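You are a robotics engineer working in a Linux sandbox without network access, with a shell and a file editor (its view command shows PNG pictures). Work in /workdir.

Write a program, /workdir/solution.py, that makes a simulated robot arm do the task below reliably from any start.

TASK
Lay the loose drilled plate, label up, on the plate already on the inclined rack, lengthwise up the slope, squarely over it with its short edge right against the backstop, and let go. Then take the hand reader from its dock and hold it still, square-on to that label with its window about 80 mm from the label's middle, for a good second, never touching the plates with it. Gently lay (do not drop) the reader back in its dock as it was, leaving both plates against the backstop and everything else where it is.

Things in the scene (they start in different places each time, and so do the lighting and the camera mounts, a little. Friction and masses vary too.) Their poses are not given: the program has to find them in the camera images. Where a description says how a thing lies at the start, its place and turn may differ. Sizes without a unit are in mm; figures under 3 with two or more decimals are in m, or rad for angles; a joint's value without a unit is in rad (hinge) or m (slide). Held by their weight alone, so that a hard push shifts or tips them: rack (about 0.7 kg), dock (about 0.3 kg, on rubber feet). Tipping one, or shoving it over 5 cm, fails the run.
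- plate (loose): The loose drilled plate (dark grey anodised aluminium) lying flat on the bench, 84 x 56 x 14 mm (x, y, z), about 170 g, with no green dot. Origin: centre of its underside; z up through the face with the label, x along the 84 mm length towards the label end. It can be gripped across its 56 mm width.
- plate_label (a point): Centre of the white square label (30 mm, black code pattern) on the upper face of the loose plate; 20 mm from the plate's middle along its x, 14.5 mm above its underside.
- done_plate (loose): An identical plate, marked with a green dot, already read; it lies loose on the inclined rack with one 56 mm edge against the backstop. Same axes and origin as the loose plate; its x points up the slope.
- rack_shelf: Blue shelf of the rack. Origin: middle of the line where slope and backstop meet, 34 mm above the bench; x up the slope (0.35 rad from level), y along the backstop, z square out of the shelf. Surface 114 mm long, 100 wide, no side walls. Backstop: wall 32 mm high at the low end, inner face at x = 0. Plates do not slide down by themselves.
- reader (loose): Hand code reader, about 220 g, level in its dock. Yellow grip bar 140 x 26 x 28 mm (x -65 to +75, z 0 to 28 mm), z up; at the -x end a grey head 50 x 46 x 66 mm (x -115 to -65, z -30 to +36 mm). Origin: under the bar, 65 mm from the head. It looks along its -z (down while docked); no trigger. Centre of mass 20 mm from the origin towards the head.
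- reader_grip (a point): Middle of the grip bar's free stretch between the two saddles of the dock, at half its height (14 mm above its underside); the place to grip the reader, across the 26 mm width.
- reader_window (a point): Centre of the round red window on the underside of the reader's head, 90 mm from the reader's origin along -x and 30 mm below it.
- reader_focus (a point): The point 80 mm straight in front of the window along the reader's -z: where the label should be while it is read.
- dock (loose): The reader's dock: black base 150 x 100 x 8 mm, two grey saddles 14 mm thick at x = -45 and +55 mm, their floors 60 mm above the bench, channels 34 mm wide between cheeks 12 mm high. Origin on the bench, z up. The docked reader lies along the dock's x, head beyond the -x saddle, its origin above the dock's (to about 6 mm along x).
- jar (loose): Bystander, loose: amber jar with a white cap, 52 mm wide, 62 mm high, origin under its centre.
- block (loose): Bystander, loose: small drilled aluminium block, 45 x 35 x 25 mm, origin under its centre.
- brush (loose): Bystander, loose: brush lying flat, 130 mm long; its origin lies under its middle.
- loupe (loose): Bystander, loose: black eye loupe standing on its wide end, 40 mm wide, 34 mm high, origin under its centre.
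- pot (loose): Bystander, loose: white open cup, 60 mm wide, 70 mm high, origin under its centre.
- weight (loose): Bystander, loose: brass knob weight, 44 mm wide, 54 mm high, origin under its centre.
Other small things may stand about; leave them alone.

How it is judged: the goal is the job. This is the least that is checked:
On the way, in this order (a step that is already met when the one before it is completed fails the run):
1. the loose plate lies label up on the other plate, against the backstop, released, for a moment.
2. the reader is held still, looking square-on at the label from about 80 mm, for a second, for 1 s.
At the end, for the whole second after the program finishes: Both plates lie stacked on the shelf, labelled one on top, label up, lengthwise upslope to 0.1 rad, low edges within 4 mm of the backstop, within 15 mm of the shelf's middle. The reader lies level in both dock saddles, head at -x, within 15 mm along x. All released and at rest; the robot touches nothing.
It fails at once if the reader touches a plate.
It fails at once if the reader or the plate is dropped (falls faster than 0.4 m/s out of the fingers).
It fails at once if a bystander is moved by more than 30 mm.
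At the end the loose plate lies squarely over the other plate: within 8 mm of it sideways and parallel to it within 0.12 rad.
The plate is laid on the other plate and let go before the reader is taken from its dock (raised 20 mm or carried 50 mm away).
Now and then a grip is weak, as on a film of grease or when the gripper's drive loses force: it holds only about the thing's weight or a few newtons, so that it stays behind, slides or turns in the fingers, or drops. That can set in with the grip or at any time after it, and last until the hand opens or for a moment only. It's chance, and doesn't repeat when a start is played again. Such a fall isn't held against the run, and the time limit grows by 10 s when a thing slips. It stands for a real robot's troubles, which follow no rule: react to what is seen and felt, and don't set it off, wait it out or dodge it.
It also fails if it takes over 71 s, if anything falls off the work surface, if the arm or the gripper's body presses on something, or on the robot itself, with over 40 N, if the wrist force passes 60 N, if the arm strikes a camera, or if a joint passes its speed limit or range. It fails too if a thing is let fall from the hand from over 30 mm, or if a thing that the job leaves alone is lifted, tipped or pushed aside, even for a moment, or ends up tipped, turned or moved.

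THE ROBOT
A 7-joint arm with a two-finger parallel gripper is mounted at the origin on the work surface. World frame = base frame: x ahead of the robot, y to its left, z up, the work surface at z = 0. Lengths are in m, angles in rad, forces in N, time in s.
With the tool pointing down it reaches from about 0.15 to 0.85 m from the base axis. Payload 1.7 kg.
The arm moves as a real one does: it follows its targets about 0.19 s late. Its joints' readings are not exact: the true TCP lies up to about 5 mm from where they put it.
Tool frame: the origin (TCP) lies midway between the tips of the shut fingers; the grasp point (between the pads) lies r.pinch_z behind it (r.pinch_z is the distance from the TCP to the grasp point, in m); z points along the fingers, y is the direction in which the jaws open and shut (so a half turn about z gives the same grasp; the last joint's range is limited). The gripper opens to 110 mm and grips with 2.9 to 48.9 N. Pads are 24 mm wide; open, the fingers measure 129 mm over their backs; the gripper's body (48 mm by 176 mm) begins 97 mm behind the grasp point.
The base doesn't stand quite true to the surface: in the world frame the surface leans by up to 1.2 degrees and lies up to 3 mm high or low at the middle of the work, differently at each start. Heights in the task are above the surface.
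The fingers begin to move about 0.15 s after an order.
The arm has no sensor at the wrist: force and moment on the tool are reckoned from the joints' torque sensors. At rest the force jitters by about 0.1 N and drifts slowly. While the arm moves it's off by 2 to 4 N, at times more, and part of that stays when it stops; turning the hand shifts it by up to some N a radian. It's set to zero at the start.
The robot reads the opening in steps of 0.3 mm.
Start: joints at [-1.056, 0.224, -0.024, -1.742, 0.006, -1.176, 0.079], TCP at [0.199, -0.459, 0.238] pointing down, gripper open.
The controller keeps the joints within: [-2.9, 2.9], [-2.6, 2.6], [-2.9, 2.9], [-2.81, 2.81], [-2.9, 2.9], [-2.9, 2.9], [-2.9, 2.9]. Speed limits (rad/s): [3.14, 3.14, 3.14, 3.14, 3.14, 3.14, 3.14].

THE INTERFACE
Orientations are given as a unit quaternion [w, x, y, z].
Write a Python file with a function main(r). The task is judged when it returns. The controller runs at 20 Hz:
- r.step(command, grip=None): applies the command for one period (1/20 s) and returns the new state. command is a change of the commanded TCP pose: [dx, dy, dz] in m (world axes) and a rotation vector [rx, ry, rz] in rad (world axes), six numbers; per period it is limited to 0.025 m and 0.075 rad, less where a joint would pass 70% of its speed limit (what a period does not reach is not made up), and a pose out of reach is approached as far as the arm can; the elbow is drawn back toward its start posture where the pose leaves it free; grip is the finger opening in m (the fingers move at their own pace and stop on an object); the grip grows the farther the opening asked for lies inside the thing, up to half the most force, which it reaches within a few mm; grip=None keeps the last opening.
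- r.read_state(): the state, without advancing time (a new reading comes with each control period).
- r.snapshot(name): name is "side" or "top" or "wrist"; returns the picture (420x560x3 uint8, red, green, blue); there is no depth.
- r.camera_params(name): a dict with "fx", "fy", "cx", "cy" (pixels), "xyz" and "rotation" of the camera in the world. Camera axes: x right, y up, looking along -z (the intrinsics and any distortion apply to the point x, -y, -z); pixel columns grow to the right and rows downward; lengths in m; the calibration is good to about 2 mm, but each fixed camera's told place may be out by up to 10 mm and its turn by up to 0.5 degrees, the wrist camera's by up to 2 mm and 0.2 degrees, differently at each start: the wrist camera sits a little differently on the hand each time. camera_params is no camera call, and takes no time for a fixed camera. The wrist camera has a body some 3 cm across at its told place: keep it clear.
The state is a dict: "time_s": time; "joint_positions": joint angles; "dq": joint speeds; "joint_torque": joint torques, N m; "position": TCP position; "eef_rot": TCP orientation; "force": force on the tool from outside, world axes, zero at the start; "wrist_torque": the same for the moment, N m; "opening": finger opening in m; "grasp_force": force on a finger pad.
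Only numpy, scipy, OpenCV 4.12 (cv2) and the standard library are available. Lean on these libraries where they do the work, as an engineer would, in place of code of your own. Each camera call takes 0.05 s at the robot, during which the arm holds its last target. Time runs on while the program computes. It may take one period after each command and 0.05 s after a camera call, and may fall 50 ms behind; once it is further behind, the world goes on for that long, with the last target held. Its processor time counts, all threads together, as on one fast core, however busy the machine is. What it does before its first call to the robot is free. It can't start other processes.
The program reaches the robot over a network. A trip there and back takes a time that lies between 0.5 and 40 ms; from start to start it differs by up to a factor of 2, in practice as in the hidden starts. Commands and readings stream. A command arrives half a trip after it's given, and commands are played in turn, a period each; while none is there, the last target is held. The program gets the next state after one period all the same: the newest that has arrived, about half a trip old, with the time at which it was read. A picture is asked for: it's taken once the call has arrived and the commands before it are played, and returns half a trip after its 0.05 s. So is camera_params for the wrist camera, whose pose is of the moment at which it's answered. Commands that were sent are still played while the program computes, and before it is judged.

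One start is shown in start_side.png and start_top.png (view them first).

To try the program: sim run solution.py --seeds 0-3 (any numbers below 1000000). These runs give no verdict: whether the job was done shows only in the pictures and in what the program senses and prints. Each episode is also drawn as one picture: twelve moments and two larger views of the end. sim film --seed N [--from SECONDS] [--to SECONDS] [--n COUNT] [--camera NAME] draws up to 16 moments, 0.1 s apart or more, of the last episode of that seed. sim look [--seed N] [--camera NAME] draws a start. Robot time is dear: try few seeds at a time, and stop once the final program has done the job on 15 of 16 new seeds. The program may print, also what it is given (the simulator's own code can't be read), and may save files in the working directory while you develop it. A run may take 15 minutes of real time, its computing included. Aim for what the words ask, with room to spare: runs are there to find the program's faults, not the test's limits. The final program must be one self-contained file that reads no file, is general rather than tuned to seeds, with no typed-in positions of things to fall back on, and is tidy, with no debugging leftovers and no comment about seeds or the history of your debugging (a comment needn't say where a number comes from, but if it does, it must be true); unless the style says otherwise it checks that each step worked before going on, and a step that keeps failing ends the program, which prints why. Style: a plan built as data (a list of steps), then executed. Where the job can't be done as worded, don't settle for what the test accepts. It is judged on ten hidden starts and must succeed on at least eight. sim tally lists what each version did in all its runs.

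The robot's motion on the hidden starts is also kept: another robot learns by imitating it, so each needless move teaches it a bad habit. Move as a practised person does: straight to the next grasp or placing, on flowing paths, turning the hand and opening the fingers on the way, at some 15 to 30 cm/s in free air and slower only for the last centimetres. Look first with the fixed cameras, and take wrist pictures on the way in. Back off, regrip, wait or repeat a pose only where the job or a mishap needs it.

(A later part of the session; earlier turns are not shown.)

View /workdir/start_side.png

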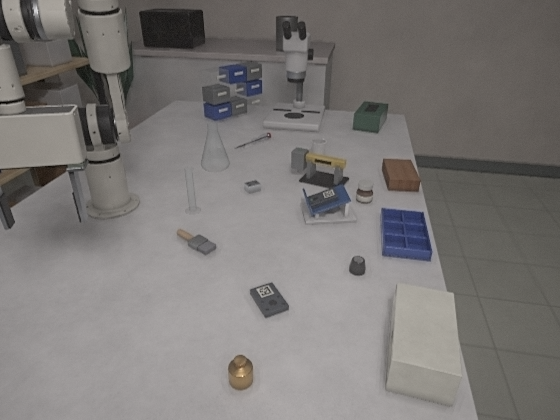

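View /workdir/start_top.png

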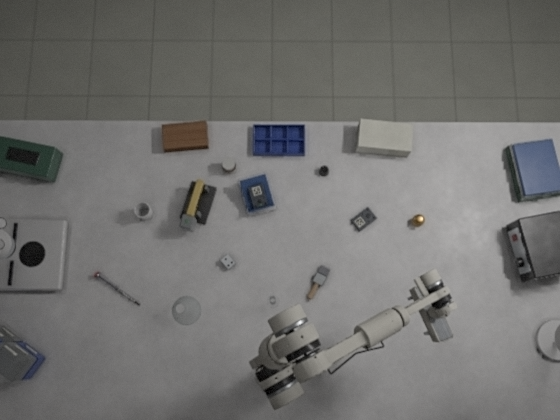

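```bash
cd /workdir; cat > solution.py <<'E'
"""Stack the loose plate on the rack, read its label with the hand reader, and dock the reader again.

The job is the list PLAN at the end of this file. Things are found with the fixed cameras and then
measured on the way in by fitting edge models to wrist pictures. Whatever is carried is watched in
the fingers and set down by feel. Poses are 4x4 matrices in metres; models and offsets are in mm.
"""
import itertools
from collections import Counter, deque, namedtuple
from contextlib import suppress
from functools import partial

import cv2
import numpy as np
from scipy.interpolate import CubicSpline
from scipy.optimize import least_squares
from scipy.spatial.transform import Rotation, Slerp

MM = 1e-3
SLOPE = 0.35


class Failure(Exception):
    """A step did not work."""


# ---------------------------------------------------------------- poses

def pose(xyz=(0, 0, 0), rotvec=(0, 0, 0)):
    T = np.eye(4)
    T[:3, :3] = cv2.Rodrigues(np.asarray(rotvec, float))[0]
    T[:3, 3] = xyz
    return T


def pose_from_quat(xyz, wxyz):
    return pose(xyz, Rotation.from_quat(wxyz, scalar_first=True).as_rotvec())


def shift(x=0.0, y=0.0, z=0.0):
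    """A translation given in mm."""
    return pose(np.array([x, y, z]) * MM)


def turn(roll=0.0, pitch=0.0, yaw=0.0):
    return pose(rotvec=(roll, pitch, yaw))


def inv(T):
    return np.linalg.inv(T)


def apply(T, points):
    return points @ T[:3, :3].T + T[:3, 3]


def rotvec_of(T):
    return Rotation.from_matrix(T[:3, :3]).as_rotvec()


def offset(A, B):
    """Pose B as seen from A: translation in mm, rotation vector in rad."""
    D = inv(A) @ B
    return D[:3, 3] / MM, rotvec_of(D)


def apart(A, B):
    """Horizontal distance in mm."""
    return np.linalg.norm((A - B)[:2, 3]) / MM


def raised(T, height):
    up = T.copy()
    up[2, 3] = max(height, T[2, 3])
    return up


def levelled(T, pitch=0.0):
    return pose(T[:3, 3], (0, 0, np.arctan2(T[1, 0], T[0, 0]))) @ turn(pitch=pitch)


def spun(T, yaws, about=(0, 0, 0)):
    """The pose turned by each of the yaws about the vertical through its point `about` (mm)."""
    centre = apply(T, np.multiply(about, MM))
    return [pose(centre, (0, 0, yaw)) @ pose(-centre) @ T for yaw in yaws]


def unit(v):
    return v / (np.linalg.norm(v, axis=-1, keepdims=True) + 1e-12)


# ---------------------------------------------------------------- edge models

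BRIGHT = np.array([1, 1, 1]) / 3
BLUE = np.array([-1.3, 0, 1.3])
DARK_BLUE = np.array([-1, 0, 0.75])
YELLOW = np.array([0.6, 0.6, -1.2])
GREEN = np.array([-1.4, 2.0, -0.6])

# One row per edge sample. An edge shows when exactly one of its two faces looks at the camera;
# `colour` weighs red, green and blue so that the inside of the edge is the higher side.
Edges = namedtuple("Edges", "point along out face_a face_b radius colour")
# A model is a list of parts; a part's solid is the box with which it hides things.
Part = namedtuple("Part", "edges solid")


def edges(point, along, out, face_a, face_b, radius, colour):
    vectors = [np.broadcast_to(np.asarray(v, float), point.shape) for v in (along, out, face_a, face_b)]
    return Edges(point * MM, *vectors, np.full(len(point), radius * MM), np.broadcast_to(colour, point.shape))


def join(items):
    return Edges(*map(np.concatenate, zip(*items)))


def spaced(a, b, gap):
    return np.linspace(a, b, max(7, int((b - a) / gap)) + 2)[1:-1]


def box(lo, hi, colour, radius=0.0, gap=6.0, skip=()):
    """The outline of a rounded box. `skip` lists faces (axis, sign) whose edges are left out."""
    core = {-1: np.add(lo, radius), 1: np.subtract(hi, radius)}
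    axes, found = np.eye(3), []
    for k, sa, sb in itertools.product(range(3), (-1, 1), (-1, 1)):
        a, b = (k + 1) % 3, (k + 2) % 3
        if (a, sa) in skip or (b, sb) in skip or hi[k] - lo[k] < 10:
            continue
        s = spaced(core[-1][k], core[1][k], gap)
        points = np.outer(s, axes[k]) + core[sa][a] * axes[a] + core[sb][b] * axes[b]
        found.append(edges(points, axes[k], sa * axes[a] + sb * axes[b], sa * axes[a], sb * axes[b], radius, colour))
    return Part(join(found), (np.multiply(lo, MM), np.multiply(hi, MM)))


def square(centre, side, colour, gap=3.0):
    """A square mark on an upward face."""
    s, found = spaced(-side / 2, side / 2, gap), []
    for out in np.array([(1, 0, 0), (0, 1, 0), (-1, 0, 0), (0, -1, 0)]):
        along = np.cross((0, 0, 1), out)
        found.append(edges(centre + out * side / 2 + np.outer(s, along), along, out, (0, 0, 1), (0, 0, 0), 0, colour))
    return Part(join(found), None)


def disc(centre, radius, colour, count):
    """A round mark on an upward face."""
    a = np.arange(count) * 2 * np.pi / count
    out = np.stack([np.cos(a), np.sin(a), 0 * a], 1)
    return Part(edges(centre + radius * out, np.cross((0, 0, 1), out), out, (0, 0, 1), (0, 0, 0), 0, colour), None)


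def shelf(colour):
    return [box((0, -50, -5), (114, 50, 0), colour, skip=[(0, -1)]),
            box((-6, -50, -5), (0, 50, 32), colour, skip=[(2, -1)])]


def bar(gap):
    return box((-65, -13, 0), (75, 13, 28), YELLOW, 4, gap)


def head(gap):
    return box((-115, -23, -30), (-65, 23, 36), -BRIGHT, 4, gap, skip=[(0, 1)])


LABEL_CENTRE, GREEN_DOT, READER_LAMP = (20, 0, 14.5), (-33, 0, 14), (-90, 0, 38)
PLATE_FACE = [square(LABEL_CENTRE, 30, BRIGHT), disc((-20, 0, 14.2), 9, -BRIGHT, 16)] + [
    disc((x, y, 14.2), radius, -BRIGHT, 8) for x, radius in ((-8, 3), (-33, 4)) for y in (-19, 19)]
PLATE = PLATE_FACE + [box((-42, -28, 0), (42, 28, 14), -BRIGHT, 0.5)]
SHELF = shelf(DARK_BLUE)
READER = [bar(6), head(6), square(READER_LAMP, 12, GREEN)]
DOCK = [box((-70, -50, 0), (80, 50, 8), -BRIGHT, 0.5)]
# In the fingers the head is out of sight, and the bar's ends tell more than its sides.
READER_BAR = [bar(12), head(6)._replace(edges=None)]
# What still shows from afar.
RACK_OUTLINE = shelf(BLUE) + [square((62, 0, 14.5), 30, BRIGHT, gap=4)]
PLATE_OUTLINE = [PLATE[0], PLATE[-1]]
READER_OUTLINE = [bar(6), head(3), READER[-1]]


def solids(model, T):
    return [(T, *part.solid) for part in model if part.solid]


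def blocked(eye, points, solid):
    """Which of the sight lines from the eye to the points pass through a box."""
    T, lo, hi = solid
    back = inv(T)
    start = apply(back, eye)
    ray = apply(back, points) - start + 1e-12
    t0, t1 = (lo - start) / ray, (hi - start) / ray
    enter, leave = np.minimum(t0, t1).max(1), np.maximum(t0, t1).min(1)
    return (enter < leave) & (enter < 0.995) & (leave > 0)


# ---------------------------------------------------------------- pictures

Outline = namedtuple("Outline", "points pixels normals colour rounded")
Fit = namedtuple("Fit", "pose support count")  # support: the share of the edges in sight that were found
SUPPORT = 0.65

# The doubt in a guessed pose, along and about the thing's own axes (mm, rad).
STANDING = (10, 10, 8, 0.007, 0.007, 0.1)
ON_SHELF = (1, 5, 1.5, 0.003, 0.003, 0.05)
GRIPPED = (4, 3, 4, 0.007, 0.007, 0.05)
SLIDING = (1.5, 1, 4, 0.005, 0.15, 0.005)
ANYHOW = (15, 15, 15, 0.2, 0.2, 0.2)

GAMMA = 2.2
TO_LIGHT = np.float32(np.linspace(0, 1, 256) ** GAMMA)


def camera_pose(params):
    """The camera's pose with x right, y down and z ahead."""
    return pose_from_quat(params["xyz"], params["rotation"]) @ turn(roll=np.pi)


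def sample(image, pixels):
    return cv2.remap(image, pixels.astype(np.float32), None, cv2.INTER_LINEAR, borderMode=cv2.BORDER_REPLICATE)


def weigh(rgb, colour):
    return (rgb @ colour[:, :, None].astype(np.float32))[..., 0]


def forgiving(squares, reach):
    """Cauchy loss on the edges, which may be false, and plain squares on the seven priors before them."""
    soft = (reach / 2) ** 2
    rho = np.stack([soft * np.log1p(squares / soft), 1 / (1 + squares / soft), 0 * squares])
    rho[0, :7], rho[1, :7] = squares[:7], 1
    return rho


def best_fit(*fits):
    return max(fits, key=lambda fit: fit.support)


class Picture:
    """An image with its camera and, for a wrist picture, the hand's pose and the boxes that block the view."""

    def __init__(self, image, params, camera, occluders=(), hand=None):
        grey = np.median(image[::8, ::8], (0, 1))  # most of any picture is the grey bench
        balance = np.diag(grey.mean() / grey)
        self.rgb = cv2.GaussianBlur(cv2.transform(np.float32(image), balance), (0, 0), 0.7)
        self.light = cv2.GaussianBlur(cv2.transform(cv2.LUT(image, TO_LIGHT), balance ** GAMMA), (0, 0), 0.7)
        self.focal = np.array([params["fx"], params["fy"]])
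        self.centre = np.array([params["cx"], params["cy"]])
        self.camera, self.eye = camera, camera[:3, 3]
        self.scale = self.focal[0] * MM / self.eye[2]  # pixels per mm on the bench below the camera
        self.occluders, self.hand = occluders, hand

    def project(self, points):
        q = (points - self.eye) @ self.camera[:3, :3]
        return q[..., :2] / q[..., 2:] * self.focal + self.centre

    def on_plane(self, pixel, z):
        ray = self.camera[:3, :3] @ np.r_[(pixel - self.centre) / self.focal, 1]
        return self.eye + ray * (z - self.eye[2]) / ray[2]

    def in_sight(self, points, others=()):
        pixels = self.project(points)
        keep = ((pixels > 4) & (pixels < np.array(self.rgb.shape[1::-1]) - 5)).all(1)
        keep &= (points - self.eye) @ self.camera[:3, 2] > 0.03
        for solid in (*self.occluders, *others):
            keep &= ~blocked(self.eye, points, solid)
        return keep

    def is_green(self, T, point):
        """Whether a point (mm) of a thing is green; None if it is out of sight."""
        world = apply(T, np.multiply([point], MM))
        if not self.in_sight(world)[0]:
            return None
        red, green, blue = sample(self.rgb, self.project(world)[None])[0, 0]
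        return bool(green > 1.1 * max(red, blue))

    def outline(self, model, T, others=()):
        """The model's edge samples that are in sight, with their pixels and outward image normals."""
        eye, shown = apply(inv(T), self.eye), []
        for part in model:
            if (e := part.edges) is None:
                continue
            to_eye = eye - e.point
            keep = ((e.face_a * to_eye).sum(1) > 0) != ((e.face_b * to_eye).sum(1) > 0)
            keep &= np.abs((e.along * unit(to_eye)).sum(1)) < 0.88
            for other in model:
                if part.solid and other.solid and other is not part:
                    keep &= ~blocked(eye, e.point, (np.eye(4), *other.solid))
            shown.append(Edges(*(column[keep] for column in e)))
        e = join(shown)
        side = unit(np.cross(e.along, eye - e.point))
        side *= np.sign((side * e.out).sum(1))[:, None]
        points = e.point + side * e.radius[:, None]
        pixels = self.project(apply(T, points))
        normals = unit(self.project(apply(T, points + e.along * MM)) - pixels)[:, ::-1] * (1, -1)
        normals *= np.sign((normals * (self.project(apply(T, points + side * MM)) - pixels)).sum(1))[:, None]
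        keep = self.in_sight(apply(T, points), others)
        return Outline(points[keep], pixels[keep], normals[keep], e.colour[keep], e.radius[keep] > 2 * MM)

    def across(self, outline, T):
        """How far the outline's samples move along their normals, in pixels, when the thing takes pose T."""
        return ((self.project(apply(T, outline.points)) - outline.pixels) * outline.normals).sum(1)

    def nearest_edges(self, outline, reach):
        """Distance along each normal to the best matching edge, and that edge's contrast per pixel."""
        s = np.arange(-reach - 2.0, reach + 3.0)
        line = outline.pixels[:, None] + s[:, None] * outline.normals[:, None]
        # The lens blurs linear light, so a sharp edge is located in that. A rounded rim darkens
        # towards its outline, which the image's own tone curve makes up for.
        light = sample(self.light, line)
        light *= 120 / np.sqrt(light.mean((1, 2), keepdims=True) + 1e-3)
        profile = weigh(np.where(outline.rounded[:, None, None], sample(self.rgb, line), light), outline.colour)
        fall = (profile[:, :-2] - profile[:, 2:]) / 2
        peak = (fall[:, 1:-1] >= fall[:, :-2]) & (fall[:, 1:-1] >= fall[:, 2:])
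        k = np.argmax(peak * fall[:, 1:-1] / (1 + (s[2:-2] / reach) ** 2), 1)
        rows = np.arange(len(k))
        a, b, c = fall[rows, k], fall[rows, k + 1], fall[rows, k + 2]
        return s[k + 2] + np.clip((c - a) / (2 * np.maximum(2 * b - a - c, 1e-6)), -1, 1), b * peak[rows, k]

    def fit(self, model, guess, doubt, others=(), reaches=(7, 5, 3, 2), prior=None):
        """Pull the model onto the picture's edges, looking a little less far (pixels) in each round.

        A glossy rounded rim shows its colour short of its outline: by how much is a seventh unknown.
        """
        T, rim, prior = guess, 0.0, guess if prior is None else prior
        doubt = np.r_[doubt, 0.5]
        for reach in reaches:
            outline = self.outline(model, T, others)
            if len(outline.points) < 15:
                return Fit(guess, 0.0, len(outline.points))
            distance, contrast = self.nearest_edges(outline, reach)
            distance -= rim * outline.rounded
            weight = np.sqrt(np.clip((contrast - 1.5) / 10, 0, 1)) / 0.6
            nudged = np.stack([self.across(outline, T @ pose(n[:3], n[3:])) for n in np.eye(6) * 1e-3], 1)
            slope = np.c_[nudged * np.repeat((1, 1e3), 3), outline.rounded]
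            J = np.vstack([np.eye(7), slope * doubt * weight[:, None]])
            wanted = np.r_[-np.r_[(*offset(prior, T), rim)] / doubt, distance * weight]
            x = doubt * least_squares(lambda x: J @ x - wanted, np.zeros(7), lambda x: J.copy(),
                                      loss=partial(forgiving, reach=reach), max_nfev=8, ftol=1e-3).x
            T, rim = T @ pose(x[:3] * MM, x[3:6]), rim + x[6]
        found = (np.abs(distance - slope @ x) < 1.0) & (contrast > 2)
        return Fit(T, found.mean(), len(found))

    def search(self, model, poses, reach, stride=2.0, width=2.0, others=()):
        """The best of the poses, each also slid sideways by up to `reach` pixels. Returns (score, pose)."""
        steps = np.arange(-reach, reach + 1e-6, stride)
        slides = np.stack(np.meshgrid(steps, steps), -1).reshape(-1, 2)
        best = (-1.0, poses[0])
        for T in poses:
            outline = self.outline(model, T, others)
            if len(outline.points) < 15:
                continue
            at, outward = outline.pixels[:, None] + slides, width * outline.normals[:, None]
            contrast = weigh(sample(self.rgb, at - outward) - sample(self.rgb, at + outward), outline.colour)
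            score = np.tanh(contrast / 25).mean(0)
            if score.max() > best[0]:
                slid = T.copy()
                slid[:3, 3] = self.on_plane(self.project(T[:3, 3]) + slides[score.argmax()], T[2, 3])
                best = (score.max(), slid)
        return best


# ---------------------------------------------------------------- finding things without a guess

ARM_REACH = (0.15, 0.85)
LIKELY, CERTAIN = 0.35, 0.68  # search scores
DOCKED = shift(z=60)
UPRIGHT = shift(z=15.7) @ turn(pitch=0.21)  # the reader on the bench, on the edge of its head and the end of its bar


def spots(picture, response, z):
    """World points at height z under the middles of the response's humps, strongest first."""
    window = np.ones((int(50 * picture.scale) | 1,) * 2, np.uint8)
    rows, cols = np.nonzero((response >= cv2.dilate(response, window)) & (response > 0))
    taken = np.zeros(response.shape, bool)
    for k in np.argsort(-response[rows, cols]):
        row, col = rows[k], cols[k]
        if taken[row, col] or not ARM_REACH[0] < np.hypot(*picture.on_plane((col, row), z)[:2]) < ARM_REACH[1]:
            continue
        labels = cv2.connectedComponents(np.uint8(response > response[row, col] / 2))[1]
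        hump = labels == labels[row, col]
        taken |= hump
        yield picture.on_plane(np.argwhere(hump).mean(0)[::-1], z)


def find(pictures, model, response, mark, postures, count, allowed=lambda point: True):
    """Try the model at every turn, with its point `mark` (mm) on the first `count` humps of `response`.

    The response belongs to the first picture; the others help to choose among the candidates.
    Postures are the ways the thing may lie, as poses above the world's origin. Returns (score, pose).
    """
    picture, scale, rough = pictures[0], pictures[0].scale, []
    for posture in postures:
        at = apply(posture, np.multiply(mark, MM))
        for point in itertools.islice(filter(allowed, spots(picture, response, at[2])), count):
            turns = spun(pose(point - at) @ posture, np.arange(24) * np.pi / 12, mark)
            rough.append(picture.search(model, turns, 14 * scale, 3.5 * scale, 5 * scale))
            if rough[-1][0] > CERTAIN:
                break
    fine = [(-1.0, postures[0])]
    for (_, T), half in itertools.product(sorted(rough, key=lambda found: -found[0])[:2], (0, np.pi)):
        turns = spun(T, half + np.linspace(-0.15, 0.15, 7), mark)
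        score, T = picture.search(model, turns, 10 * scale, 2 * scale, max(1.2, 2 * scale))
        fine.append((np.mean([score] + [other.search(model, [T], 15, 1.5, 1.5)[0] for other in pictures[1:]]), T))
    return max(fine, key=lambda found: found[0])


def tint(picture, colour, size):
    """How much of a colour there is over patches of `size` mm."""
    strength = picture.rgb @ np.float32(colour) / (picture.rgb.sum(2) + 40)
    return cv2.blur(strength, (int(size * picture.scale) | 1,) * 2)


def find_rack(pictures):
    standing = shift(z=34) @ turn(pitch=-SLOPE)
    return find(pictures, RACK_OUTLINE, tint(pictures[0], BLUE, 100), (55, 0, 0), [standing], 4)


def find_reader(pictures, postures):
    return find(pictures, READER_OUTLINE, tint(pictures[0], YELLOW, 25), (5, 0, 14), postures, 3)


def find_plate(pictures, away_from):
    """The label is a small light patch on a dark thing of modest size."""
    scale = pictures[0].scale

    def morph(image, operation, size):
        return cv2.morphologyEx(image, operation, np.ones((int(size * scale) | 1,) * 2, np.uint8))

    grey = cv2.GaussianBlur(pictures[0].rgb.mean(2), (0, 0), 4 * scale)
    unlabelled = morph(grey, cv2.MORPH_OPEN, 45)
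    light = morph(grey, cv2.MORPH_OPEN, 15) - unlabelled
    response = cv2.GaussianBlur(light * morph(unlabelled, cv2.MORPH_BLACKHAT, 110), (0, 0), 5 * scale)
    return find(pictures, PLATE_OUTLINE, response, LABEL_CENTRE, [np.eye(4)], 14,
                lambda point: all(apart(pose(point), T) > 65 for T in away_from))


def find_plate_close_up(picture):
    """The pose of the plate without a green dot, at any tilt, from the corners of its label; or None."""
    light = cv2.adaptiveThreshold(cv2.convertScaleAbs(picture.rgb.mean(2)), 1, cv2.ADAPTIVE_THRESH_MEAN_C,
                                  cv2.THRESH_BINARY, 41, -8)
    lens = np.array([[picture.focal[0], 0, picture.centre[0]], [0, picture.focal[1], picture.centre[1]], [0, 0, 1]])
    corners = np.add(LABEL_CENTRE, [(15, 15, 0), (15, -15, 0), (-15, -15, 0), (-15, 15, 0)]) * MM
    best = Fit(None, SUPPORT, 0)
    for contour in cv2.findContours(light, cv2.RETR_LIST, cv2.CHAIN_APPROX_SIMPLE)[0]:
        hull = cv2.convexHull(contour)
        quad = cv2.approxPolyDP(hull, 0.04 * cv2.arcLength(hull, True), True)
        if len(quad) != 4 or not 300 < cv2.contourArea(quad) < 8000:
            continue
        for k in range(4):
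            pixels = np.roll(quad[:, 0], k, 0).astype(float)
            _, rotations, places, _ = cv2.solvePnPGeneric(corners, pixels, lens, None, flags=cv2.SOLVEPNP_IPPE)
            for rotation, place in zip(rotations, places):
                guess = picture.camera @ pose(place.ravel(), rotation.ravel())
                if guess[2, 2] > 0.5:
                    fit = picture.fit(PLATE_FACE, guess, ANYHOW)
                    if fit.count > 55 and picture.is_green(fit.pose, GREEN_DOT) is False:
                        best = best_fit(best, fit)
    return best.pose


# ---------------------------------------------------------------- the arm

PERIOD = 0.05
EXPOSURE = 0.05          # s: a picture is taken this long before the camera call ends
CATCH_UP = 0.3           # s that the arm needs to reach a target that has stopped
FAST, NEAR, GINGERLY, CREEP = 0.27, 0.08, 0.04, 0.015  # m/s
ACCELERATION = 0.7       # m/s^2
TURN_LENGTH = 0.24       # m of path that one radian of turning counts as
WRIST_MIDDLE = 0.12      # the hand's yaw, from its bearing, with the last joint centred
WRIST_FREE = 2.6         # beyond this the elbow has to help with the turn
FIRM, WEAK = 21.5, 20.0  # N on a pad
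BUMP = 13.0              # N against the hand's motion: it has hit something
CLEARANCE = 0.026        # m by which the open fingers are wider than the thing
FLIP = turn(roll=np.pi)  # tool frame -> hand frame, whose z points from the fingertips to the wrist

# A pose to pass, the speed on the way there, and how far from it the corner may be cut (m).
Via = namedtuple("Via", "pose speed blend", defaults=(FAST, 0.0))


def wrist_middle(q):
    return np.arctan2(q[..., 1], q[..., 0]) + WRIST_MIDDLE


def coordinates(T, yaw_near=None):
    """x, y, z, yaw, pitch, roll; the yaw is on the turn that the last joint can reach."""
    q = np.r_[T[:3, 3], Rotation.from_matrix(T[:3, :3]).as_euler("ZYX")]
    near = wrist_middle(q) if yaw_near is None else yaw_near
    q[3] = near + (q[3] - near + np.pi) % (2 * np.pi) - np.pi
    return q


def from_coordinates(q):
    return pose(q[:3], Rotation.from_euler("ZYX", q[3:]).as_rotvec())


def round_corners(start, vias):
    """Closely spaced coordinates along the vias, and the speed limit at each."""
    corners = [start]
    for via in vias:
        q = coordinates(via.pose, corners[-1][3])
        corners.append(q if abs(q[3] - wrist_middle(q)) < np.pi + 0.25 else coordinates(via.pose))
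    u = np.linspace(0, 1, 24, endpoint=False)[:, None]
    points, limits, entry = [], [], start
    for k, via in enumerate(vias, 1):
        before, here, after = corners[k - 1], corners[k], corners[min(k + 1, len(vias))]
        a, b = (here + (other - here) * min(0.5, via.blend / (np.linalg.norm((other - here)[:3]) + 1e-9))
                for other in (before, after))
        points += [entry + u * (a - entry), (1 - u) ** 2 * a + 2 * u * (1 - u) * here + u ** 2 * b]
        limits += [np.full(len(u), via.speed), np.linspace(via.speed, vias[min(k, len(vias) - 1)].speed, len(u))]
        entry = b
    points, limits = np.vstack(points + [corners[-1]]), np.r_[np.concatenate(limits), 0]
    keep = np.r_[np.linalg.norm(np.diff(points, axis=0), axis=1) > 1e-7, True]
    return points[keep], limits[keep]


def plan_path(start, vias):
    """Coordinates along the vias and the times at which to pass them, from rest to rest."""
    points, speed = round_corners(start, vias)
    if len(points) < 3:
        return np.stack([start, points[-1]]), np.array([0, PERIOD])
    d = np.diff(points, axis=0)
    twist = points[:, 3] - wrist_middle(points)
    effort = np.interp(np.abs(twist[1:]), (WRIST_FREE, WRIST_FREE + 0.25), (1, 2))
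    turning = np.maximum(np.linalg.norm(d[:, 3:], axis=1), np.abs(np.diff(twist)) * effort)
    length = np.maximum(np.linalg.norm(d[:, :3], axis=1), TURN_LENGTH * turning)
    bend = np.linalg.norm(np.diff(d[:, :3] / length[:, None], axis=0), axis=1) / length[1:]
    speed[1:-1] = np.minimum(speed[1:-1], np.sqrt(1.5 * ACCELERATION / (bend + 1e-9)))
    speed[0] = 0
    for k in range(1, len(speed)):
        speed[k] = min(speed[k], np.sqrt(speed[k - 1] ** 2 + 2 * ACCELERATION * length[k - 1]))
    for k in range(len(speed) - 2, -1, -1):
        speed[k] = min(speed[k], np.sqrt(speed[k + 1] ** 2 + 2 * ACCELERATION * length[k]))
    return points, np.r_[0, np.cumsum(2 * length / (speed[1:] + speed[:-1]))]


class Arm:
    """Moves the hand frame along timed paths, minds the grip, and takes wrist pictures on the way."""

    def __init__(self, r):
        self.r = r
        self.history = deque([r.read_state()], maxlen=12)
        self.lens = r.camera_params("wrist")
        self.mount = inv(self.hand) @ camera_pose(self.lens)
        self.target = coordinates(self.hand)
        self.grip = None
        self.carrying = None  # width of the thing in the fingers
        self.wary = None      # a function that tells whether a weak grip is a reason to break off

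    @property
    def state(self):
        return self.history[-1]

    @property
    def hand(self):
        return pose_from_quat(self.state["position"], self.state["eef_rot"]) @ FLIP

    @property
    def goal(self):
        return from_coordinates(self.target)

    @property
    def lead(self):
        """What has been commanded and not yet travelled."""
        return self.target[:3] - self.state["position"]

    def note(self, state):
        if state["time_s"] > self.state["time_s"] + 1e-4:
            self.history.append(state)

    def at_rest(self):
        return np.linalg.norm(self.history[-2]["position"] - self.state["position"]) < 0.3 * MM

    def resisted(self, direction, force):
        """Has the force against a direction just risen? Its level is of no use: it drifts by newtons."""
        felt = [-state["force"] @ direction for state in self.history]
        return felt[-1] - np.median(felt[-8:-1]) > force

    def send(self, q):
        """One period towards the coordinates q, within what the controller passes on whole."""
        step = q - self.target
        twist = step[3] - (wrist_middle(q) - wrist_middle(self.target))
        step /= max(1.0, np.linalg.norm(step[:3]) / 0.021, np.linalg.norm(step[3:]) / 0.074, abs(twist) / 0.075)
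        rotation = rotvec_of(from_coordinates(self.target + step) @ inv(self.goal))
        self.target = self.target + step
        self.note(self.r.step(np.r_[step[:3], rotation], self.grip))
        if self.carrying and self.state["opening"] < self.carrying - 0.004:
            self.carrying, self.grip = None, self.carrying + CLEARANCE
            self.abort("it slipped out of the fingers")
        if self.carrying and self.wary and self.state["grasp_force"] < WEAK and self.wary():
            self.abort("the grip has gone weak")

    def halt(self, direction):
        """Take back the lead in a direction."""
        q = self.target - np.r_[direction * max(self.lead @ direction, 0), 0, 0, 0]
        while np.abs(q - self.target).max() > 1e-6:
            self.send(q)

    def abort(self, why):
        """Fail the step. A rise or a descent is stopped short; a level move runs out by itself."""
        self.wary = None
        if abs(unit(self.lead)[2]) > 0.7:
            self.halt(unit(self.lead))
        raise Failure(why)

    def resync(self):
        """The controller drops what a period cannot reach. That shows at rest, and the target is put right."""
        place, angles = offset(self.goal, self.hand)
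        free = self.at_rest() and np.linalg.norm(self.state["force"]) < 10
        lost = free and (np.linalg.norm(place) > 2.5 or np.linalg.norm(angles) > 0.005)
        if lost:
            self.target = coordinates(self.hand, self.target[3])
        return lost

    def hold(self, seconds, until=lambda: False):
        """Stay put until a condition is met; False if the time runs out first."""
        for _ in range(round(seconds / PERIOD)):
            if until():
                return True
            self.send(self.target)
        return until()

    def glide(self, route, look=None, at=(), feel=None):
        """Follow the vias of route() without stopping. Returns True if that ended on contact.

        look(picture) is called at the path lengths `at` (mm; negative ones count back from the end),
        and the rest of the path is bent towards wherever route() ends after it.
        feel = (N, mm) stops the hand where such a force meets it on that last stretch of the path.
        """
        vias = route()
        path, times = plan_path(self.target, vias)
        run = np.r_[0, np.cumsum(np.linalg.norm(np.diff(path[:, :3], axis=0), axis=1))] / MM
        due = sorted(np.interp([s if s > 0 else run[-1] + s for s in at if abs(s) < run[-1]], run, times))
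        heading = unit(path[-1, :3] - path[-2, :3])
        end = times[-1] + (CATCH_UP if vias[-1].speed == CREEP else 0)
        now, looked, pace = 0.0, -1.0, 1.0
        while now < end or np.abs(path[-1] - self.target).max() > 1e-6:
            # Ease off while a joint runs fast. Otherwise, as the target stands still during
            # a picture, let the periods on either side of it make up for that.
            fastest = np.abs(self.state["dq"]).max()
            pace = np.clip(pace * (1.2 / max(fastest, 0.6)) ** 0.3, 0.4, 1)
            soon = bool(due) and due[0] < now + PERIOD
            now += PERIOD * (1.3 if (soon or now - looked < 2.5 * PERIOD) and fastest < 0.75 else pace)
            self.send(np.array([np.interp(now, times, column) for column in path.T]))
            here = np.interp(now, times, run)
            if feel and run[-1] - here < feel[1] and self.resisted(heading, feel[0]):
                self.halt(heading)
                return True
            if self.resisted(unit(self.lead), BUMP):
                self.halt(unit(self.lead))
                self.abort("the hand bumped into something")
            if soon:
                looked, due = now, [t for t in due if t > now + 2 * PERIOD]
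                look(self.picture())
                ramp = np.clip((run - here) / (0.5 * (run[-1] - here) + 1e-6), 0, 1)
                ramp[-1] = 1
                path += ramp[:, None] * (coordinates(route()[-1].pose, path[-1, 3]) - path[-1])
        return False

    def move(self, *vias, feel=None):
        return self.glide(lambda: vias, feel=feel)

    def close(self, width):
        """Grip a thing of a known width, firmly."""
        self.grip = width - 0.015
        firm = self.hold(1.0, lambda: min(self.history[k]["grasp_force"] for k in (-2, -1)) > FIRM)
        self.resync()
        if not firm or abs(self.state["opening"] - width) > 0.004:
            raise Failure(f"no firm grip: {self.state['grasp_force']:.0f} N at {self.state['opening'] / MM:.0f} mm")
        self.carrying = width

    def release(self, width):
        self.carrying, self.wary, self.grip = None, None, width + CLEARANCE
        if not self.hold(1.5, lambda: self.state["opening"] > width + CLEARANCE / 2):
            raise Failure("the fingers do not open")
        self.resync()

    def picture(self):
        """A wrist picture, with the pose that the moving hand had when it was taken."""
        image = self.r.snapshot("wrist")
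        self.note(self.r.read_state())
        times = [state["time_s"] for state in self.history]
        taken = max(times[-1] - EXPOSURE, times[0])
        places = CubicSpline(times, [state["position"] for state in self.history])
        turns = Slerp(times, Rotation.from_quat([state["eef_rot"] for state in self.history], scalar_first=True))
        hand = pose(places(taken), turns(taken).as_rotvec()) @ FLIP
        return Picture(image, self.lens, hand @ self.mount, self.own_solids(hand), hand)

    def own_solids(self, hand):
        """The gripper's body, its fingers and their carriages as boxes."""
        half = self.state["opening"] / 2 / MM
        boxes = [(hand, (-24, -88, 116), (24, 88, 160))]
        for side in (hand, hand @ turn(yaw=np.pi)):
            boxes += [(side, (-13, half, -1), (13, half + 11, 110)), (side, (-20, half + 3, 92), (20, half + 45, 110))]
        return [(T, np.multiply(lo, MM), np.multiply(hi, MM)) for T, lo, hi in boxes]

    def overview(self):
        """Pictures from the fixed cameras, the top one first."""
        shots = [(self.r.snapshot(name), self.r.camera_params(name)) for name in ("top", "side")]
        self.note(self.r.read_state())
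        return [Picture(image, params, camera_pose(params)) for image, params in shots]


# ---------------------------------------------------------------- what is known of the scene

class Scene:
    """The poses of "plate", "shelf", "reader" and "dock", and of the thing in the fingers."""

    def __init__(self):
        self.at = {}
        self.seen = set()      # those that the wrist camera has measured
        self.astray = set()    # those that have been let go of, and so may lie askew
        self.top_error = None  # what takes a pose found with the top camera to the true one
        self.done_on_shelf = shift(x=42)
        self.in_hand = None    # the held thing in the hand frame
        self.last_fit = None   # the same, as fitted when it was last known not to have slid

    @property
    def done(self):
        """The plate that lies on the rack from the start."""
        return self.at["shelf"] @ self.done_on_shelf

    def sight(self, picture, name, model, others=(), least=40, reach=36):
        """Measure a thing near where it is thought to be. False if the picture does not show it."""
        guess = self.at[name]
        if len(picture.outline(model, guess, others).points) < least:
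            return False
        narrow, wide = ([guess], 8, 2), (spun(guess, np.linspace(-0.1, 0.1, 5)), reach, 3)
        for attempt in ([narrow] if name in self.seen else []) + [wide]:
            start = picture.search(model, *attempt, others=others)[1]
            prior = levelled(guess, -SLOPE if guess[2, 0] > SLOPE / 2 else 0)
            fit = picture.fit(model, start, STANDING, others, prior=prior)
            if name in self.astray:
                askew = picture.fit(model, start, ANYHOW, others)
                if askew.support > fit.support + 0.08 or np.linalg.norm(offset(fit.pose, askew.pose)[1]) > 0.12:
                    fit = best_fit(fit, askew)
            if fit.support > SUPPORT and fit.count >= least:
                if self.top_error is None:
                    # The top camera's error is nearly the same for everything that it finds.
                    self.top_error = pose(np.r_[(fit.pose - guess)[:2, 3], 0])
                    self.at = {other: self.top_error @ T for other, T in self.at.items()}
                self.at[name] = fit.pose
                self.seen.add(name)
                return True
        return False

    def sight_plate(self, picture):
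        return self.sight(picture, "plate", PLATE_FACE if "plate" in self.astray else PLATE)

    def sight_rack(self, picture, plate):
        """Measure the shelf and, if the loose plate at pose `plate` does not hide it, the plate on the shelf."""
        others = solids(PLATE, plate)
        if not self.sight(picture, "shelf", SHELF, others + solids(PLATE, self.done), 30):
            return False
        if len(picture.outline(PLATE_FACE, self.done, others).points) >= 45:
            start = picture.search(PLATE_FACE, [self.done], 8, others=others)[1]
            fit = picture.fit(PLATE_FACE, start, ON_SHELF, others, (5, 3, 2), prior=self.done)
            if fit.support > SUPPORT:
                place, angles = offset(self.at["shelf"], fit.pose)
                self.done_on_shelf = shift(42, place[1]) @ turn(yaw=angles[2])
        return True

    def sight_reader(self, picture):
        """Measure the reader and, if it lies there, the dock. False unless the reader is the right way up."""
        before = self.at["reader"]
        if not self.sight(picture, "reader", READER):
            return False
        reader = self.at["reader"]
        if "dock" not in self.seen and "reader" not in self.astray:
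            self.at["dock"] = reader @ inv(before) @ self.at["dock"]
        if apart(reader, self.at["dock"]) < 40:
            self.sight(picture, "dock", DOCK, solids(READER, reader), reach=12)
        place, angles = offset(self.at["dock"] @ DOCKED, reader)
        if np.hypot(*place[:2]) < 20 and abs(place[2]) < 5 and np.abs(angles[:2]).max() < 0.06:
            # It rests in the saddles, and the dock's wide base gives the better height.
            self.at["reader"] = self.at["dock"] @ shift(*place[:2]) @ DOCKED @ turn(yaw=angles[2])
            return True
        above_bench = offset(self.at["dock"], reader)[0][2]
        return above_bench > 9 and picture.is_green(reader, READER_LAMP) is not False

    def find_reader_close_up(self, picture):
        guesses = (self.at["reader"], find_reader([picture], [DOCKED, UPRIGHT])[1])
        fit = best_fit(*(picture.fit(READER, T, ANYHOW, reaches=(9, 7, 5, 3, 2)) for T in guesses))
        return fit.pose if fit.support > 0.75 and fit.count > 40 else None

    def sight_gripped(self, picture, name, model):
        """Note how a thing sits in the fingers that have just closed on it.

        They centre it, so a sideways offset is the camera mount's. Returns the correction for that.
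        """
        start = picture.search(model, [self.at[name] @ shift(z=z) for z in (0, -2.5, 2.5, -5, 5)], 6)[1]
        fit = picture.fit(model, start, GRIPPED, prior=self.at[name])
        if fit.support < SUPPORT:
            raise Failure(f"the {name} is not where it should be in the fingers")
        centring = shift(y=-offset(picture.hand, fit.pose)[0][1])
        self.in_hand = centring @ inv(picture.hand) @ fit.pose
        self.last_fit = centring @ inv(picture.hand) @ picture.fit(model, fit.pose, SLIDING).pose
        self.at[name] = picture.hand @ self.in_hand
        return centring

    def has_slid(self, picture, model):
        """Follow the held thing in the fingers. True if it has moved in them."""
        expected = picture.hand @ self.last_fit
        fit = picture.fit(model, expected, SLIDING)
        if fit.support < 0.82:
            pivots = [picture.hand @ shift(z=10 - drop) @ turn(pitch=angle) @ shift(z=-10) @ self.last_fit
                      for angle in np.linspace(-0.9, 0.9, 13) for drop in (0, 5, 11, 18)]
            start = picture.search(model, pivots, 0, width=4)[1]
            fit = best_fit(fit, picture.fit(model, start, SLIDING, reaches=(10, 7, 5, 3, 2)))
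        moved = np.abs(picture.across(picture.outline(model, expected), fit.pose)).max(initial=0)
        slid = fit.support > SUPPORT and moved > 3
        if slid:
            self.in_hand = self.in_hand @ inv(expected) @ fit.pose
            self.last_fit = inv(picture.hand) @ fit.pose
        return slid

    def stack_error(self):
        return offset(self.done @ shift(z=14), self.at["plate"])

    def is_stacked(self):
        (gap, sideways, height), angles = self.stack_error()
        return abs(gap) < 2.5 and abs(sideways) < 4 and abs(height) < 5 and np.linalg.norm(angles) < 0.06

    def docking_error(self):
        return offset(self.at["dock"] @ DOCKED, self.at["reader"])

    def is_docked(self):
        (along, sideways, height), angles = self.docking_error()
        return abs(along) < 11 and abs(sideways) < 5.5 and abs(height) < 6 and np.abs(angles).max() < 0.1


# ---------------------------------------------------------------- the job

TRAVEL_HEIGHT = 0.15  # of the fingertips: clear of the docked reader, with a plate in the hand
READER_HEIGHT = 0.17  # the same with the reader's head hanging below them
PLATE_WIDTH, BAR_WIDTH = 0.056, 0.026
READER_FOCUS = shift(x=-90, z=-110)
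READING_TIME = 1.4


def describe(error):
    place, angles = error
    return f"{place[0]:.1f} mm along, {place[1]:.1f} mm sideways, {place[2]:.1f} mm up, {np.linalg.norm(angles):.2f} rad"


class Job:
    """The steps of the job and the ways back from a mishap."""

    def __init__(self, r):
        self.arm, self.scene = Arm(r), Scene()
        self.reader_in_dock = None  # as it was at the start
        self.label_read = False

    @property
    def held(self):
        return self.arm.hand @ self.scene.in_hand

    # ---- moves that the steps share

    def way_out(self, height=TRAVEL_HEIGHT):
        """Back along the fingers and up to the travel height, unless the hand is there already."""
        here = self.arm.goal
        return [Via(raised(here @ shift(z=40), height), FAST, 0.07)] if here[2, 3] < height - 0.01 else []

    def pick(self, name, model, width, grasp, sight):
        """Bring the fingers around a thing, measuring it on the way in, and grip it."""
        arm, scene, sightings = self.arm, self.scene, []
        place, angles = offset(grasp(), arm.goal)
        above = np.hypot(*place[:2]) < 10 + 0.2 * place[2] and np.linalg.norm(angles) < 0.2
        start = self.way_out()

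        def route():
            T = grasp()
            if above:
                return [Via(T @ shift(z=0.4 * max(place[2], 0)), FAST, 0.02), Via(T, NEAR)]
            over = raised(T @ shift(z=100), TRAVEL_HEIGHT + 0.01)
            return start + [Via(over, FAST, 0.08), Via(T @ shift(z=18)), Via(T, NEAR)]

        def look(picture):
            arm.grip = width + CLEARANCE
            sightings.append(sight(picture))
            if not any(sightings) and np.linalg.norm(offset(grasp(), arm.goal)[0]) < 70:
                arm.abort(f"the wrist camera does not show the {name}")

        scene.in_hand = None
        if arm.glide(route, look, (-115, -42), feel=(9, 20)):
            raise Failure("the fingers met something on the way in")
        arm.close(width)
        arm.mount = scene.sight_gripped(arm.picture(), name, model) @ arm.mount

    def set_down(self, seat, start, height, look=None, at=(), speed=FAST):
        """From `height` mm above the pose seat(), lower the held thing until it is felt to rest there.

        In a weak grip it slides up the fingers instead, so the descent ends a little past the seat.
        """
        stages = [(height, speed, 0.6 * height * MM)] + [
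            (z, min(speed, most), 0) for z, most in ((22, FAST), (4.5, NEAR), (-4, CREEP)) if z < height]

        def route():
            return start + [Via(seat() @ shift(z=z) @ inv(self.scene.in_hand), *how) for z, *how in stages]

        self.arm.glide(route, look, at, feel=(3.5, 11))

    def let_go(self, name, width):
        self.scene.at[name] = self.held
        self.scene.astray.add(name)
        self.arm.release(width)

    # ---- the steps

    def survey(self):
        views = self.arm.overview()
        found = {"shelf": find_rack(views), "reader": find_reader(views, [DOCKED])}
        found["plate"] = find_plate(views, [found["shelf"][1] @ shift(x=50), found["reader"][1]])
        for name, (score, T) in found.items():
            if score < LIKELY:
                raise Failure(f"the fixed cameras do not show the {name}")
            self.scene.at[name] = T
        self.scene.at["dock"] = self.scene.at["reader"] @ inv(DOCKED)

    def grip_plate(self):
        scene = self.scene
        # Tilting the hand over a rack near the base would straighten the wrist,
        # so there a part of the tilt is taken at the grip instead.
        pitch = np.interp(np.hypot(*scene.done[:2, 3]), (0.46, 0.55), (0.17, 0))
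        tips_clear = shift(z=4 + 9 * pitch) @ turn(pitch=pitch)
        self.arm.grip = PLATE_WIDTH + CLEARANCE
        self.pick("plate", PLATE_FACE, PLATE_WIDTH, lambda: scene.at["plate"] @ tips_clear, scene.sight_plate)

    def plate_landing(self):
        """The plate comes down a little way up the slope, clear of the backstop."""
        return self.scene.done @ shift(x=4, z=14)

    def lay_plate(self):
        arm, scene = self.arm, self.scene
        on_rack = apart(scene.at["plate"], scene.done) < 60

        def over_start():
            return not on_rack and apart(self.held, scene.at["plate"]) < 12

        def look(picture):
            if scene.has_slid(picture, PLATE_FACE) and over_start():
                arm.abort("the plate slides in the fingers")
            scene.sight_rack(picture, picture.hand @ scene.in_hand)
            if "shelf" not in scene.seen and np.linalg.norm(offset(self.plate_landing(), self.held)[0]) < 80:
                arm.abort("the wrist camera does not show the rack")

        arm.wary = over_start
        start, height = ([Via(arm.goal @ shift(z=28), FAST, 0.01)], 28) if on_rack else (self.way_out(), 95)
        self.set_down(self.plate_landing, start, height, look, (25, -205, -145, -32))
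        gap = offset(scene.done, self.held)[0][0]
        home = pose(-scene.at["shelf"][:3, 0] * (gap + 0.8) * MM) @ arm.goal
        arm.move(Via(home, CREEP), feel=(4.5, np.inf))
        self.let_go("plate", PLATE_WIDTH)

    def check_stack(self):
        scene, picture = self.scene, self.arm.picture()
        if not (scene.sight_plate(picture) and scene.sight_rack(picture, scene.at["plate"])):
            raise Failure("the plate is not seen on the rack")
        if not scene.is_stacked():
            raise Failure(f"the plate is off its place by {describe(scene.stack_error())}")
        print(f"The plate is stacked, to within {describe(scene.stack_error())}.")

    def grip_reader(self):
        scene = self.scene

        def grasp():
            """Deep in the fingers and near the centre of mass, but clear of the saddle next to that."""
            along = scene.docking_error()[0][0] if apart(scene.at["dock"], scene.at["reader"]) < 40 else 0
            return scene.at["reader"] @ shift(x=max(-19, -20 - along), z=-7)

        def sight(picture):
            found = scene.sight_reader(picture)
            seated.append(scene.is_docked())
            return found

        seated = [scene.is_docked()]
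        self.pick("reader", READER_BAR, BAR_WIDTH, grasp, sight)
        along, _, height = scene.docking_error()[0]
        if seated[-1]:
            # The saddles are at the height at which the reader has been gripped.
            scene.at["dock"] = scene.at["dock"] @ shift(z=height)
        if self.reader_in_dock is None:
            self.reader_in_dock = shift(x=np.clip(along, -6, 6)) @ DOCKED

    def read_label(self):
        arm, scene = self.arm, self.scene
        label = scene.at["plate"] @ shift(*LABEL_CENTRE)
        reading, start = Via(label @ inv(READER_FOCUS) @ inv(scene.in_hand)), self.way_out(READER_HEIGHT)

        def look(picture):
            if scene.has_slid(picture, READER_BAR):
                arm.abort("the reader slides in the fingers")

        arm.wary = lambda: True
        arm.glide(lambda: start + [reading], look, (25, 100, -70))
        arm.hold(0.8, arm.at_rest)
        if arm.resync():
            arm.move(reading)
            arm.hold(0.8, arm.at_rest)
        aim = offset(label, self.held @ READER_FOCUS)
        if np.linalg.norm(aim[0]) > 6 or np.linalg.norm(aim[1]) > 0.05:
            raise Failure(f"the reader is off the label by {describe(aim)}")
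        finished = arm.state["time_s"] + READING_TIME
        while arm.state["time_s"] < finished:
            arm.hold(2 * PERIOD)
            look(arm.picture())
        arm.wary, self.label_read = None, True
        print(f"The reader was held on the label, to within {describe(aim)}.")

    def dock_reader(self):
        scene = self.scene
        self.set_down(lambda: scene.at["dock"] @ self.reader_in_dock, self.way_out(READER_HEIGHT), 120,
                      lambda picture: scene.has_slid(picture, READER_BAR), (-140, -45))
        self.let_go("reader", BAR_WIDTH)

    def withdraw(self):
        self.arm.move(Via(self.arm.goal @ shift(z=75)))
        self.arm.hold(0.6, self.arm.at_rest)

    def check_dock(self):
        scene = self.scene
        if not scene.sight_reader(self.arm.picture()):
            raise Failure("the reader is not seen in the dock")
        if not scene.is_docked():
            raise Failure(f"the reader is off its place by {describe(scene.docking_error())}")
        print(f"The reader is docked, off the dock's middle by {describe(scene.docking_error())}.")

    # ---- when a step is called for

    def always(self):
        return True

    def is_carrying(self):
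        return self.arm.carrying is not None

    def plate_is_wanted(self):
        return not self.scene.is_stacked()

    def reader_is_wanted(self):
        return not (self.label_read and self.scene.is_docked())

    def label_is_unread(self):
        return not self.label_read

    def hand_is_low(self):
        return self.arm.goal[2, 3] < self.scene.at["reader"][2, 3] + 0.05

    # ---- after a mishap

    def put_back(self, model, seat):
        """Lower a thing onto a seat below it. It may be sliding out, so first see where it is by now."""
        self.arm.hold(0.25)
        self.scene.has_slid(self.arm.picture(), model)
        height = offset(seat, self.held)[0][2]
        if height > 2.5:
            self.set_down(lambda: seat, [], height, speed=GINGERLY if height < 45 else NEAR)

    def look_for(self, name, width, close_up, sight, from_afar, least_score):
        """Open the fingers and find a thing again: from here, from higher up, then with the fixed cameras."""
        arm, scene = self.arm, self.scene
        arm.release(width)
        arm.hold(0.3)
        scene.astray.add(name)
        high = levelled(raised(arm.goal, 0.26))
        aside = high.copy()
        aside[:2, 3] = 0.28 * unit(high[:2, 3])
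        for viewpoint in (None, high, aside):
            if viewpoint is not None:
                arm.move(*self.way_out(), Via(viewpoint))
                arm.hold(0.6, arm.at_rest)
            if viewpoint is not aside:
                picture = arm.picture()
                if (T := close_up(picture)) is not None:
                    scene.at[name] = T
                    scene.seen.add(name)
                    if sight(picture):
                        return
            if viewpoint is not None:
                score, T = from_afar(arm.overview())
                if score > least_score:
                    scene.at[name] = T if scene.top_error is None else scene.top_error @ T
                    scene.seen.discard(name)
                    return
        raise Failure(f"the {name} is nowhere to be seen the right way up, and I cannot turn it over")

    def recover_plate(self):
        scene = self.scene
        if self.is_carrying() and scene.in_hand is not None:
            with suppress(Failure):
                nearer = min(scene.at["plate"], self.plate_landing(), key=lambda seat: apart(seat, self.held))
                self.put_back(PLATE_FACE, nearer)
        self.look_for("plate", PLATE_WIDTH, find_plate_close_up, scene.sight_plate,
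                      lambda views: find_plate(views, [scene.done]), CERTAIN)

    def recover_reader(self):
        scene = self.scene
        if self.is_carrying() and scene.in_hand is not None:
            with suppress(Failure):
                if apart(self.held, scene.at["reader"]) < 12:
                    self.put_back(READER_BAR, scene.at["reader"])
                else:
                    self.dock_reader()
        self.look_for("reader", BAR_WIDTH, scene.find_reader_close_up, scene.sight_reader,
                      lambda views: find_reader(views, [DOCKED, UPRIGHT]), 0.55)


# ---------------------------------------------------------------- the plan

# A step is done if it is `needed`. If it fails, `recover` is run and the plan goes on from the step `again`.
Step = namedtuple("Step", "name action needed recover again")

PLAN = [
    Step("survey the bench", Job.survey, Job.always, None, "survey the bench"),
    Step("grip the plate", Job.grip_plate, Job.plate_is_wanted, Job.recover_plate, "grip the plate"),
    Step("lay the plate on the rack", Job.lay_plate, Job.is_carrying, Job.recover_plate, "grip the plate"),
    Step("check the stack", Job.check_stack, Job.always, Job.recover_plate, "grip the plate"),
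    Step("grip the reader", Job.grip_reader, Job.reader_is_wanted, Job.recover_reader, "grip the reader"),
    Step("read the label", Job.read_label, Job.label_is_unread, Job.recover_reader, "grip the reader"),
    Step("lay the reader in its dock", Job.dock_reader, Job.is_carrying, Job.recover_reader, "grip the reader"),
    Step("withdraw the hand", Job.withdraw, Job.hand_is_low, None, "withdraw the hand"),
    Step("check the dock", Job.check_dock, Job.always, Job.recover_reader, "grip the reader"),
]
TRIES = 4


def execute(plan, job):
    names, failures, index = [step.name for step in plan], Counter(), 0
    while index < len(plan):
        step = plan[index]
        try:
            if step.needed(job):
                step.action(job)
            index += 1
        except Failure as why:
            print(f"At {job.arm.state['time_s']:.1f} s I could not {step.name}: {why}.")
            failures[step.name] += 1
            job.arm.wary = None
            if step.recover:
                step.recover(job)
            if failures[step.name] == TRIES:
                raise Failure(f"I could not {step.name} in {TRIES} tries") from why
            index = names.index(step.again)


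def main(r):
    cv2.setNumThreads(1)
    try:
        execute(PLAN, Job(r))
        print("The job is done.")
    except Failure as why:
        print(f"Giving up: {why}.")
E
cat > dbg.py <<'E'


def _wrap(cls, name, fmt):
    f = getattr(cls, name)
    def g(self, *a, **k):
        pre = fmt(self, a, None, None); out = f(self, *a, **k); fmt(self, a, out, (pre,)); return out
    setattr(cls, name, g)
_J = []
def _t(): return round(_J[0].arm.state['time_s'], 2)
_wrap(Job, '__init__', lambda s, a, o, p: p and _J.append(s))
def _s(s, a, o, p):
    if not p: return s.at[a[1]]
    print('  .', _t(), a[1], o, *[x.round(3) for x in offset(p[0], s.at[a[1]])], _F[-1][1:])
_F = []
_wrap(Picture, 'fit', lambda s, a, o, p: p and _F.append((0, round(float(o.support), 2), o.count)))
_wrap(Scene, 'sight', _s)
def _h(s, a, o, p):
    if not p: return s.in_hand
    print('SLID' if o else '  . held', _t(), *[x.round(3) for x in offset(p[0], s.in_hand)], _F[-1][1:])
_wrap(Scene, 'has_slid', _h)
_wrap(Scene, 'sight_rack', lambda s, a, o, p: p and print('  . done_y', round(s.done_on_shelf[1, 3] * 1000, 2)))
_wrap(Arm, 'resync', lambda s, a, o, p: (o and print('RESYNC', _t(), *[x.round(3) for x in p[0]])) if p else offset(s.goal, s.hand))
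_wrap(Job, 'set_down', lambda s, a, o, p: p and print('touch', _t(), *[x.round(3) for x in offset(a[0](), s.held)]))
_wrap(Job, 'look_for', lambda s, a, o, p: p and print('FOUND', _t(), a[0], coordinates(s.scene.at[a[0]], 0).round(3)))
E
cat > go.sh <<'E'
cat solution.py dbg.py ${HOOK:-hook.py} > dev.py; sim run dev.py --seeds $1 > last.log; cat last.log >> all.log
grep -vE '^      \.|drawn|printed' last.log
E
python3 -c "import solution"; awk 'length>120' solution.py; bash go.sh 107-110,126,122
```

```text
    return f"{place[0]:.1f} mm along, {place[1]:.1f} mm sideways, {place[2]:.1f} mm up, {np.linalg.norm(angles):.2f} rad"
seed 107: ran (21.58 s, 0.28 s of it while the program computed)
  peaks (forces smoothed over 0.04 s; joint_speed as a share of its limit): {'wrist_N': 12.94, 'joint_speed': 0.2}
    touch 8.97 [ 0.763 -0.64   0.189] [-0.001 -0.002  0.   ]
    The plate is stacked, to within 0.1 mm along, 0.4 mm sideways, 0.4 mm up, 0.01 rad.
    The reader was held on the label, to within 0.0 mm along, 0.9 mm sideways, 0.2 mm up, 0.00 rad.
    touch 18.74 [ 0.171 -0.48  -0.012] [-0.001 -0.001  0.   ]
    The reader is docked, off the dock's middle by 0.1 mm along, -0.7 mm sideways, -0.0 mm up, 0.01 rad.
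    The job is done.
    rec 119570_353
seed 108: ran (24.02 s, 0.24 s of it while the program computed)
  peaks (forces smoothed over 0.04 s; joint_speed as a share of its limit): {'wrist_N': 12.8, 'joint_speed': 0.5}
    touch 10.29 [ 0.769 -1.    -0.394] [-0.001 -0.002  0.   ]
    The plate is stacked, to within -0.6 mm along, 0.6 mm sideways, 0.1 mm up, 0.00 rad.
    The reader was held on the label, to within 0.2 mm along, 0.8 mm sideways, 0.5 mm up, 0.00 rad.
    touch 21.18 [ 0.171 -0.431 -0.095] [-0.001 -0.002  0.   ]
    The reader is docked, off the dock's middle by -4.7 mm along, -0.7 mm sideways, 0.0 mm up, 0.00 rad.
    The job is done.
    rec 97338_404
seed 109: ran (25.64 s, 0.23 s of it while the program computed)
  peaks (forces smoothed over 0.04 s; joint_speed as a share of its limit): {'wrist_N': 13.09, 'joint_speed': 0.3}
    touch 8.47 [ 0.604 -0.471 -0.873] [-0.    -0.002  0.   ]
    The plate is stacked, to within -0.2 mm along, -0.1 mm sideways, 0.2 mm up, 0.01 rad.
    The reader was held on the label, to within 1.1 mm along, 0.2 mm sideways, 0.1 mm up, 0.00 rad.
    touch 22.68 [ 0.252 -0.191 -0.125] [ 0.    -0.002  0.   ]
    The reader is docked, off the dock's middle by 0.2 mm along, -0.4 mm sideways, 0.0 mm up, 0.00 rad.
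    The job is done.
    rec 101993_435
seed 110: ran (26.16 s, 0.24 s of it while the program computed)
  peaks (forces smoothed over 0.04 s; joint_speed as a share of its limit): {'wrist_N': 11.84, 'joint_speed': 0.28}
    touch 9.73 [ 0.63  -0.515 -0.923] [-0.    -0.002 -0.001]
    The plate is stacked, to within -0.5 mm along, 0.1 mm sideways, -0.0 mm up, 0.01 rad.
    The reader was held on the label, to within 0.3 mm along, 0.9 mm sideways, 0.6 mm up, 0.00 rad.
    touch 23.25 [ 0.235 -0.289 -0.072] [-0.    -0.002  0.   ]
    The reader is docked, off the dock's middle by 2.2 mm along, -0.4 mm sideways, 0.0 mm up, 0.00 rad.
    The job is done.
    rec 75851_445
seed 126: ran (26.19 s, 0.4 s of it while the program computed)
  peaks (forces smoothed over 0.04 s; joint_speed as a share of its limit): {'wrist_N': 16.84, 'joint_speed': 0.23}
    touch 7.28 [ 0.998 -0.392  1.953] [-0.001 -0.002  0.001]
    The plate is stacked, to within -0.0 mm along, 0.3 mm sideways, 0.2 mm up, 0.01 rad.
    At 12.5 s I could not read the label: the hand bumped into something.
    touch 13.72 [ 0.093 -0.42   0.003] [-0.    -0.001  0.   ]
    FOUND 14.41 reader [ 0.527 -0.245  0.06   0.32  -0.    -0.001]
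    The reader was held on the label, to within -0.3 mm along, -1.5 mm sideways, 0.4 mm up, 0.00 rad.
    touch 23.34 [ 0.186 -0.544 -0.075] [-0.    -0.001  0.   ]
    The reader is docked, off the dock's middle by 4.4 mm along, -1.0 mm sideways, 0.0 mm up, 0.00 rad.
    The job is done.
    rec 125299_438
seed 122: ran (29.01 s, 0.39 s of it while the program computed)
  peaks (forces smoothed over 0.04 s; joint_speed as a share of its limit): {'wrist_N': 15.87, 'joint_speed': 0.47}
    RESYNC 4.42 [0.13  2.98  2.283] [ 0.005  0.001 -0.   ]
    touch 8.88 [-0.581  1.9    1.216] [-0.006 -0.005  0.001]
    The plate is stacked, to within -0.1 mm along, 2.5 mm sideways, 0.4 mm up, 0.01 rad.
    RESYNC 12.86 [-1.928  1.612 -1.671] [-0.005 -0.002  0.   ]
    SLID 14.86 [-0.499  0.096 -4.088] [0.    0.002 0.   ] (0.94, 34)
    At 14.9 s I could not read the label: the reader slides in the fingers.
    touch 17.61 [ 0.389  0.494 -0.217] [ 0.001 -0.001 -0.   ]
    FOUND 18.28 reader [ 0.527  0.198  0.055 -0.284 -0.004  0.   ]
    The reader was held on the label, to within -0.7 mm along, 1.1 mm sideways, 0.0 mm up, 0.00 rad.
    touch 26.18 [ 0.322  0.538 -0.11 ] [ 0.001 -0.001 -0.   ]
    The reader is docked, off the dock's middle by 2.1 mm along, 0.4 mm sideways, 0.0 mm up, 0.00 rad.
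    The job is done.
    rec 100982_489
6 run
```

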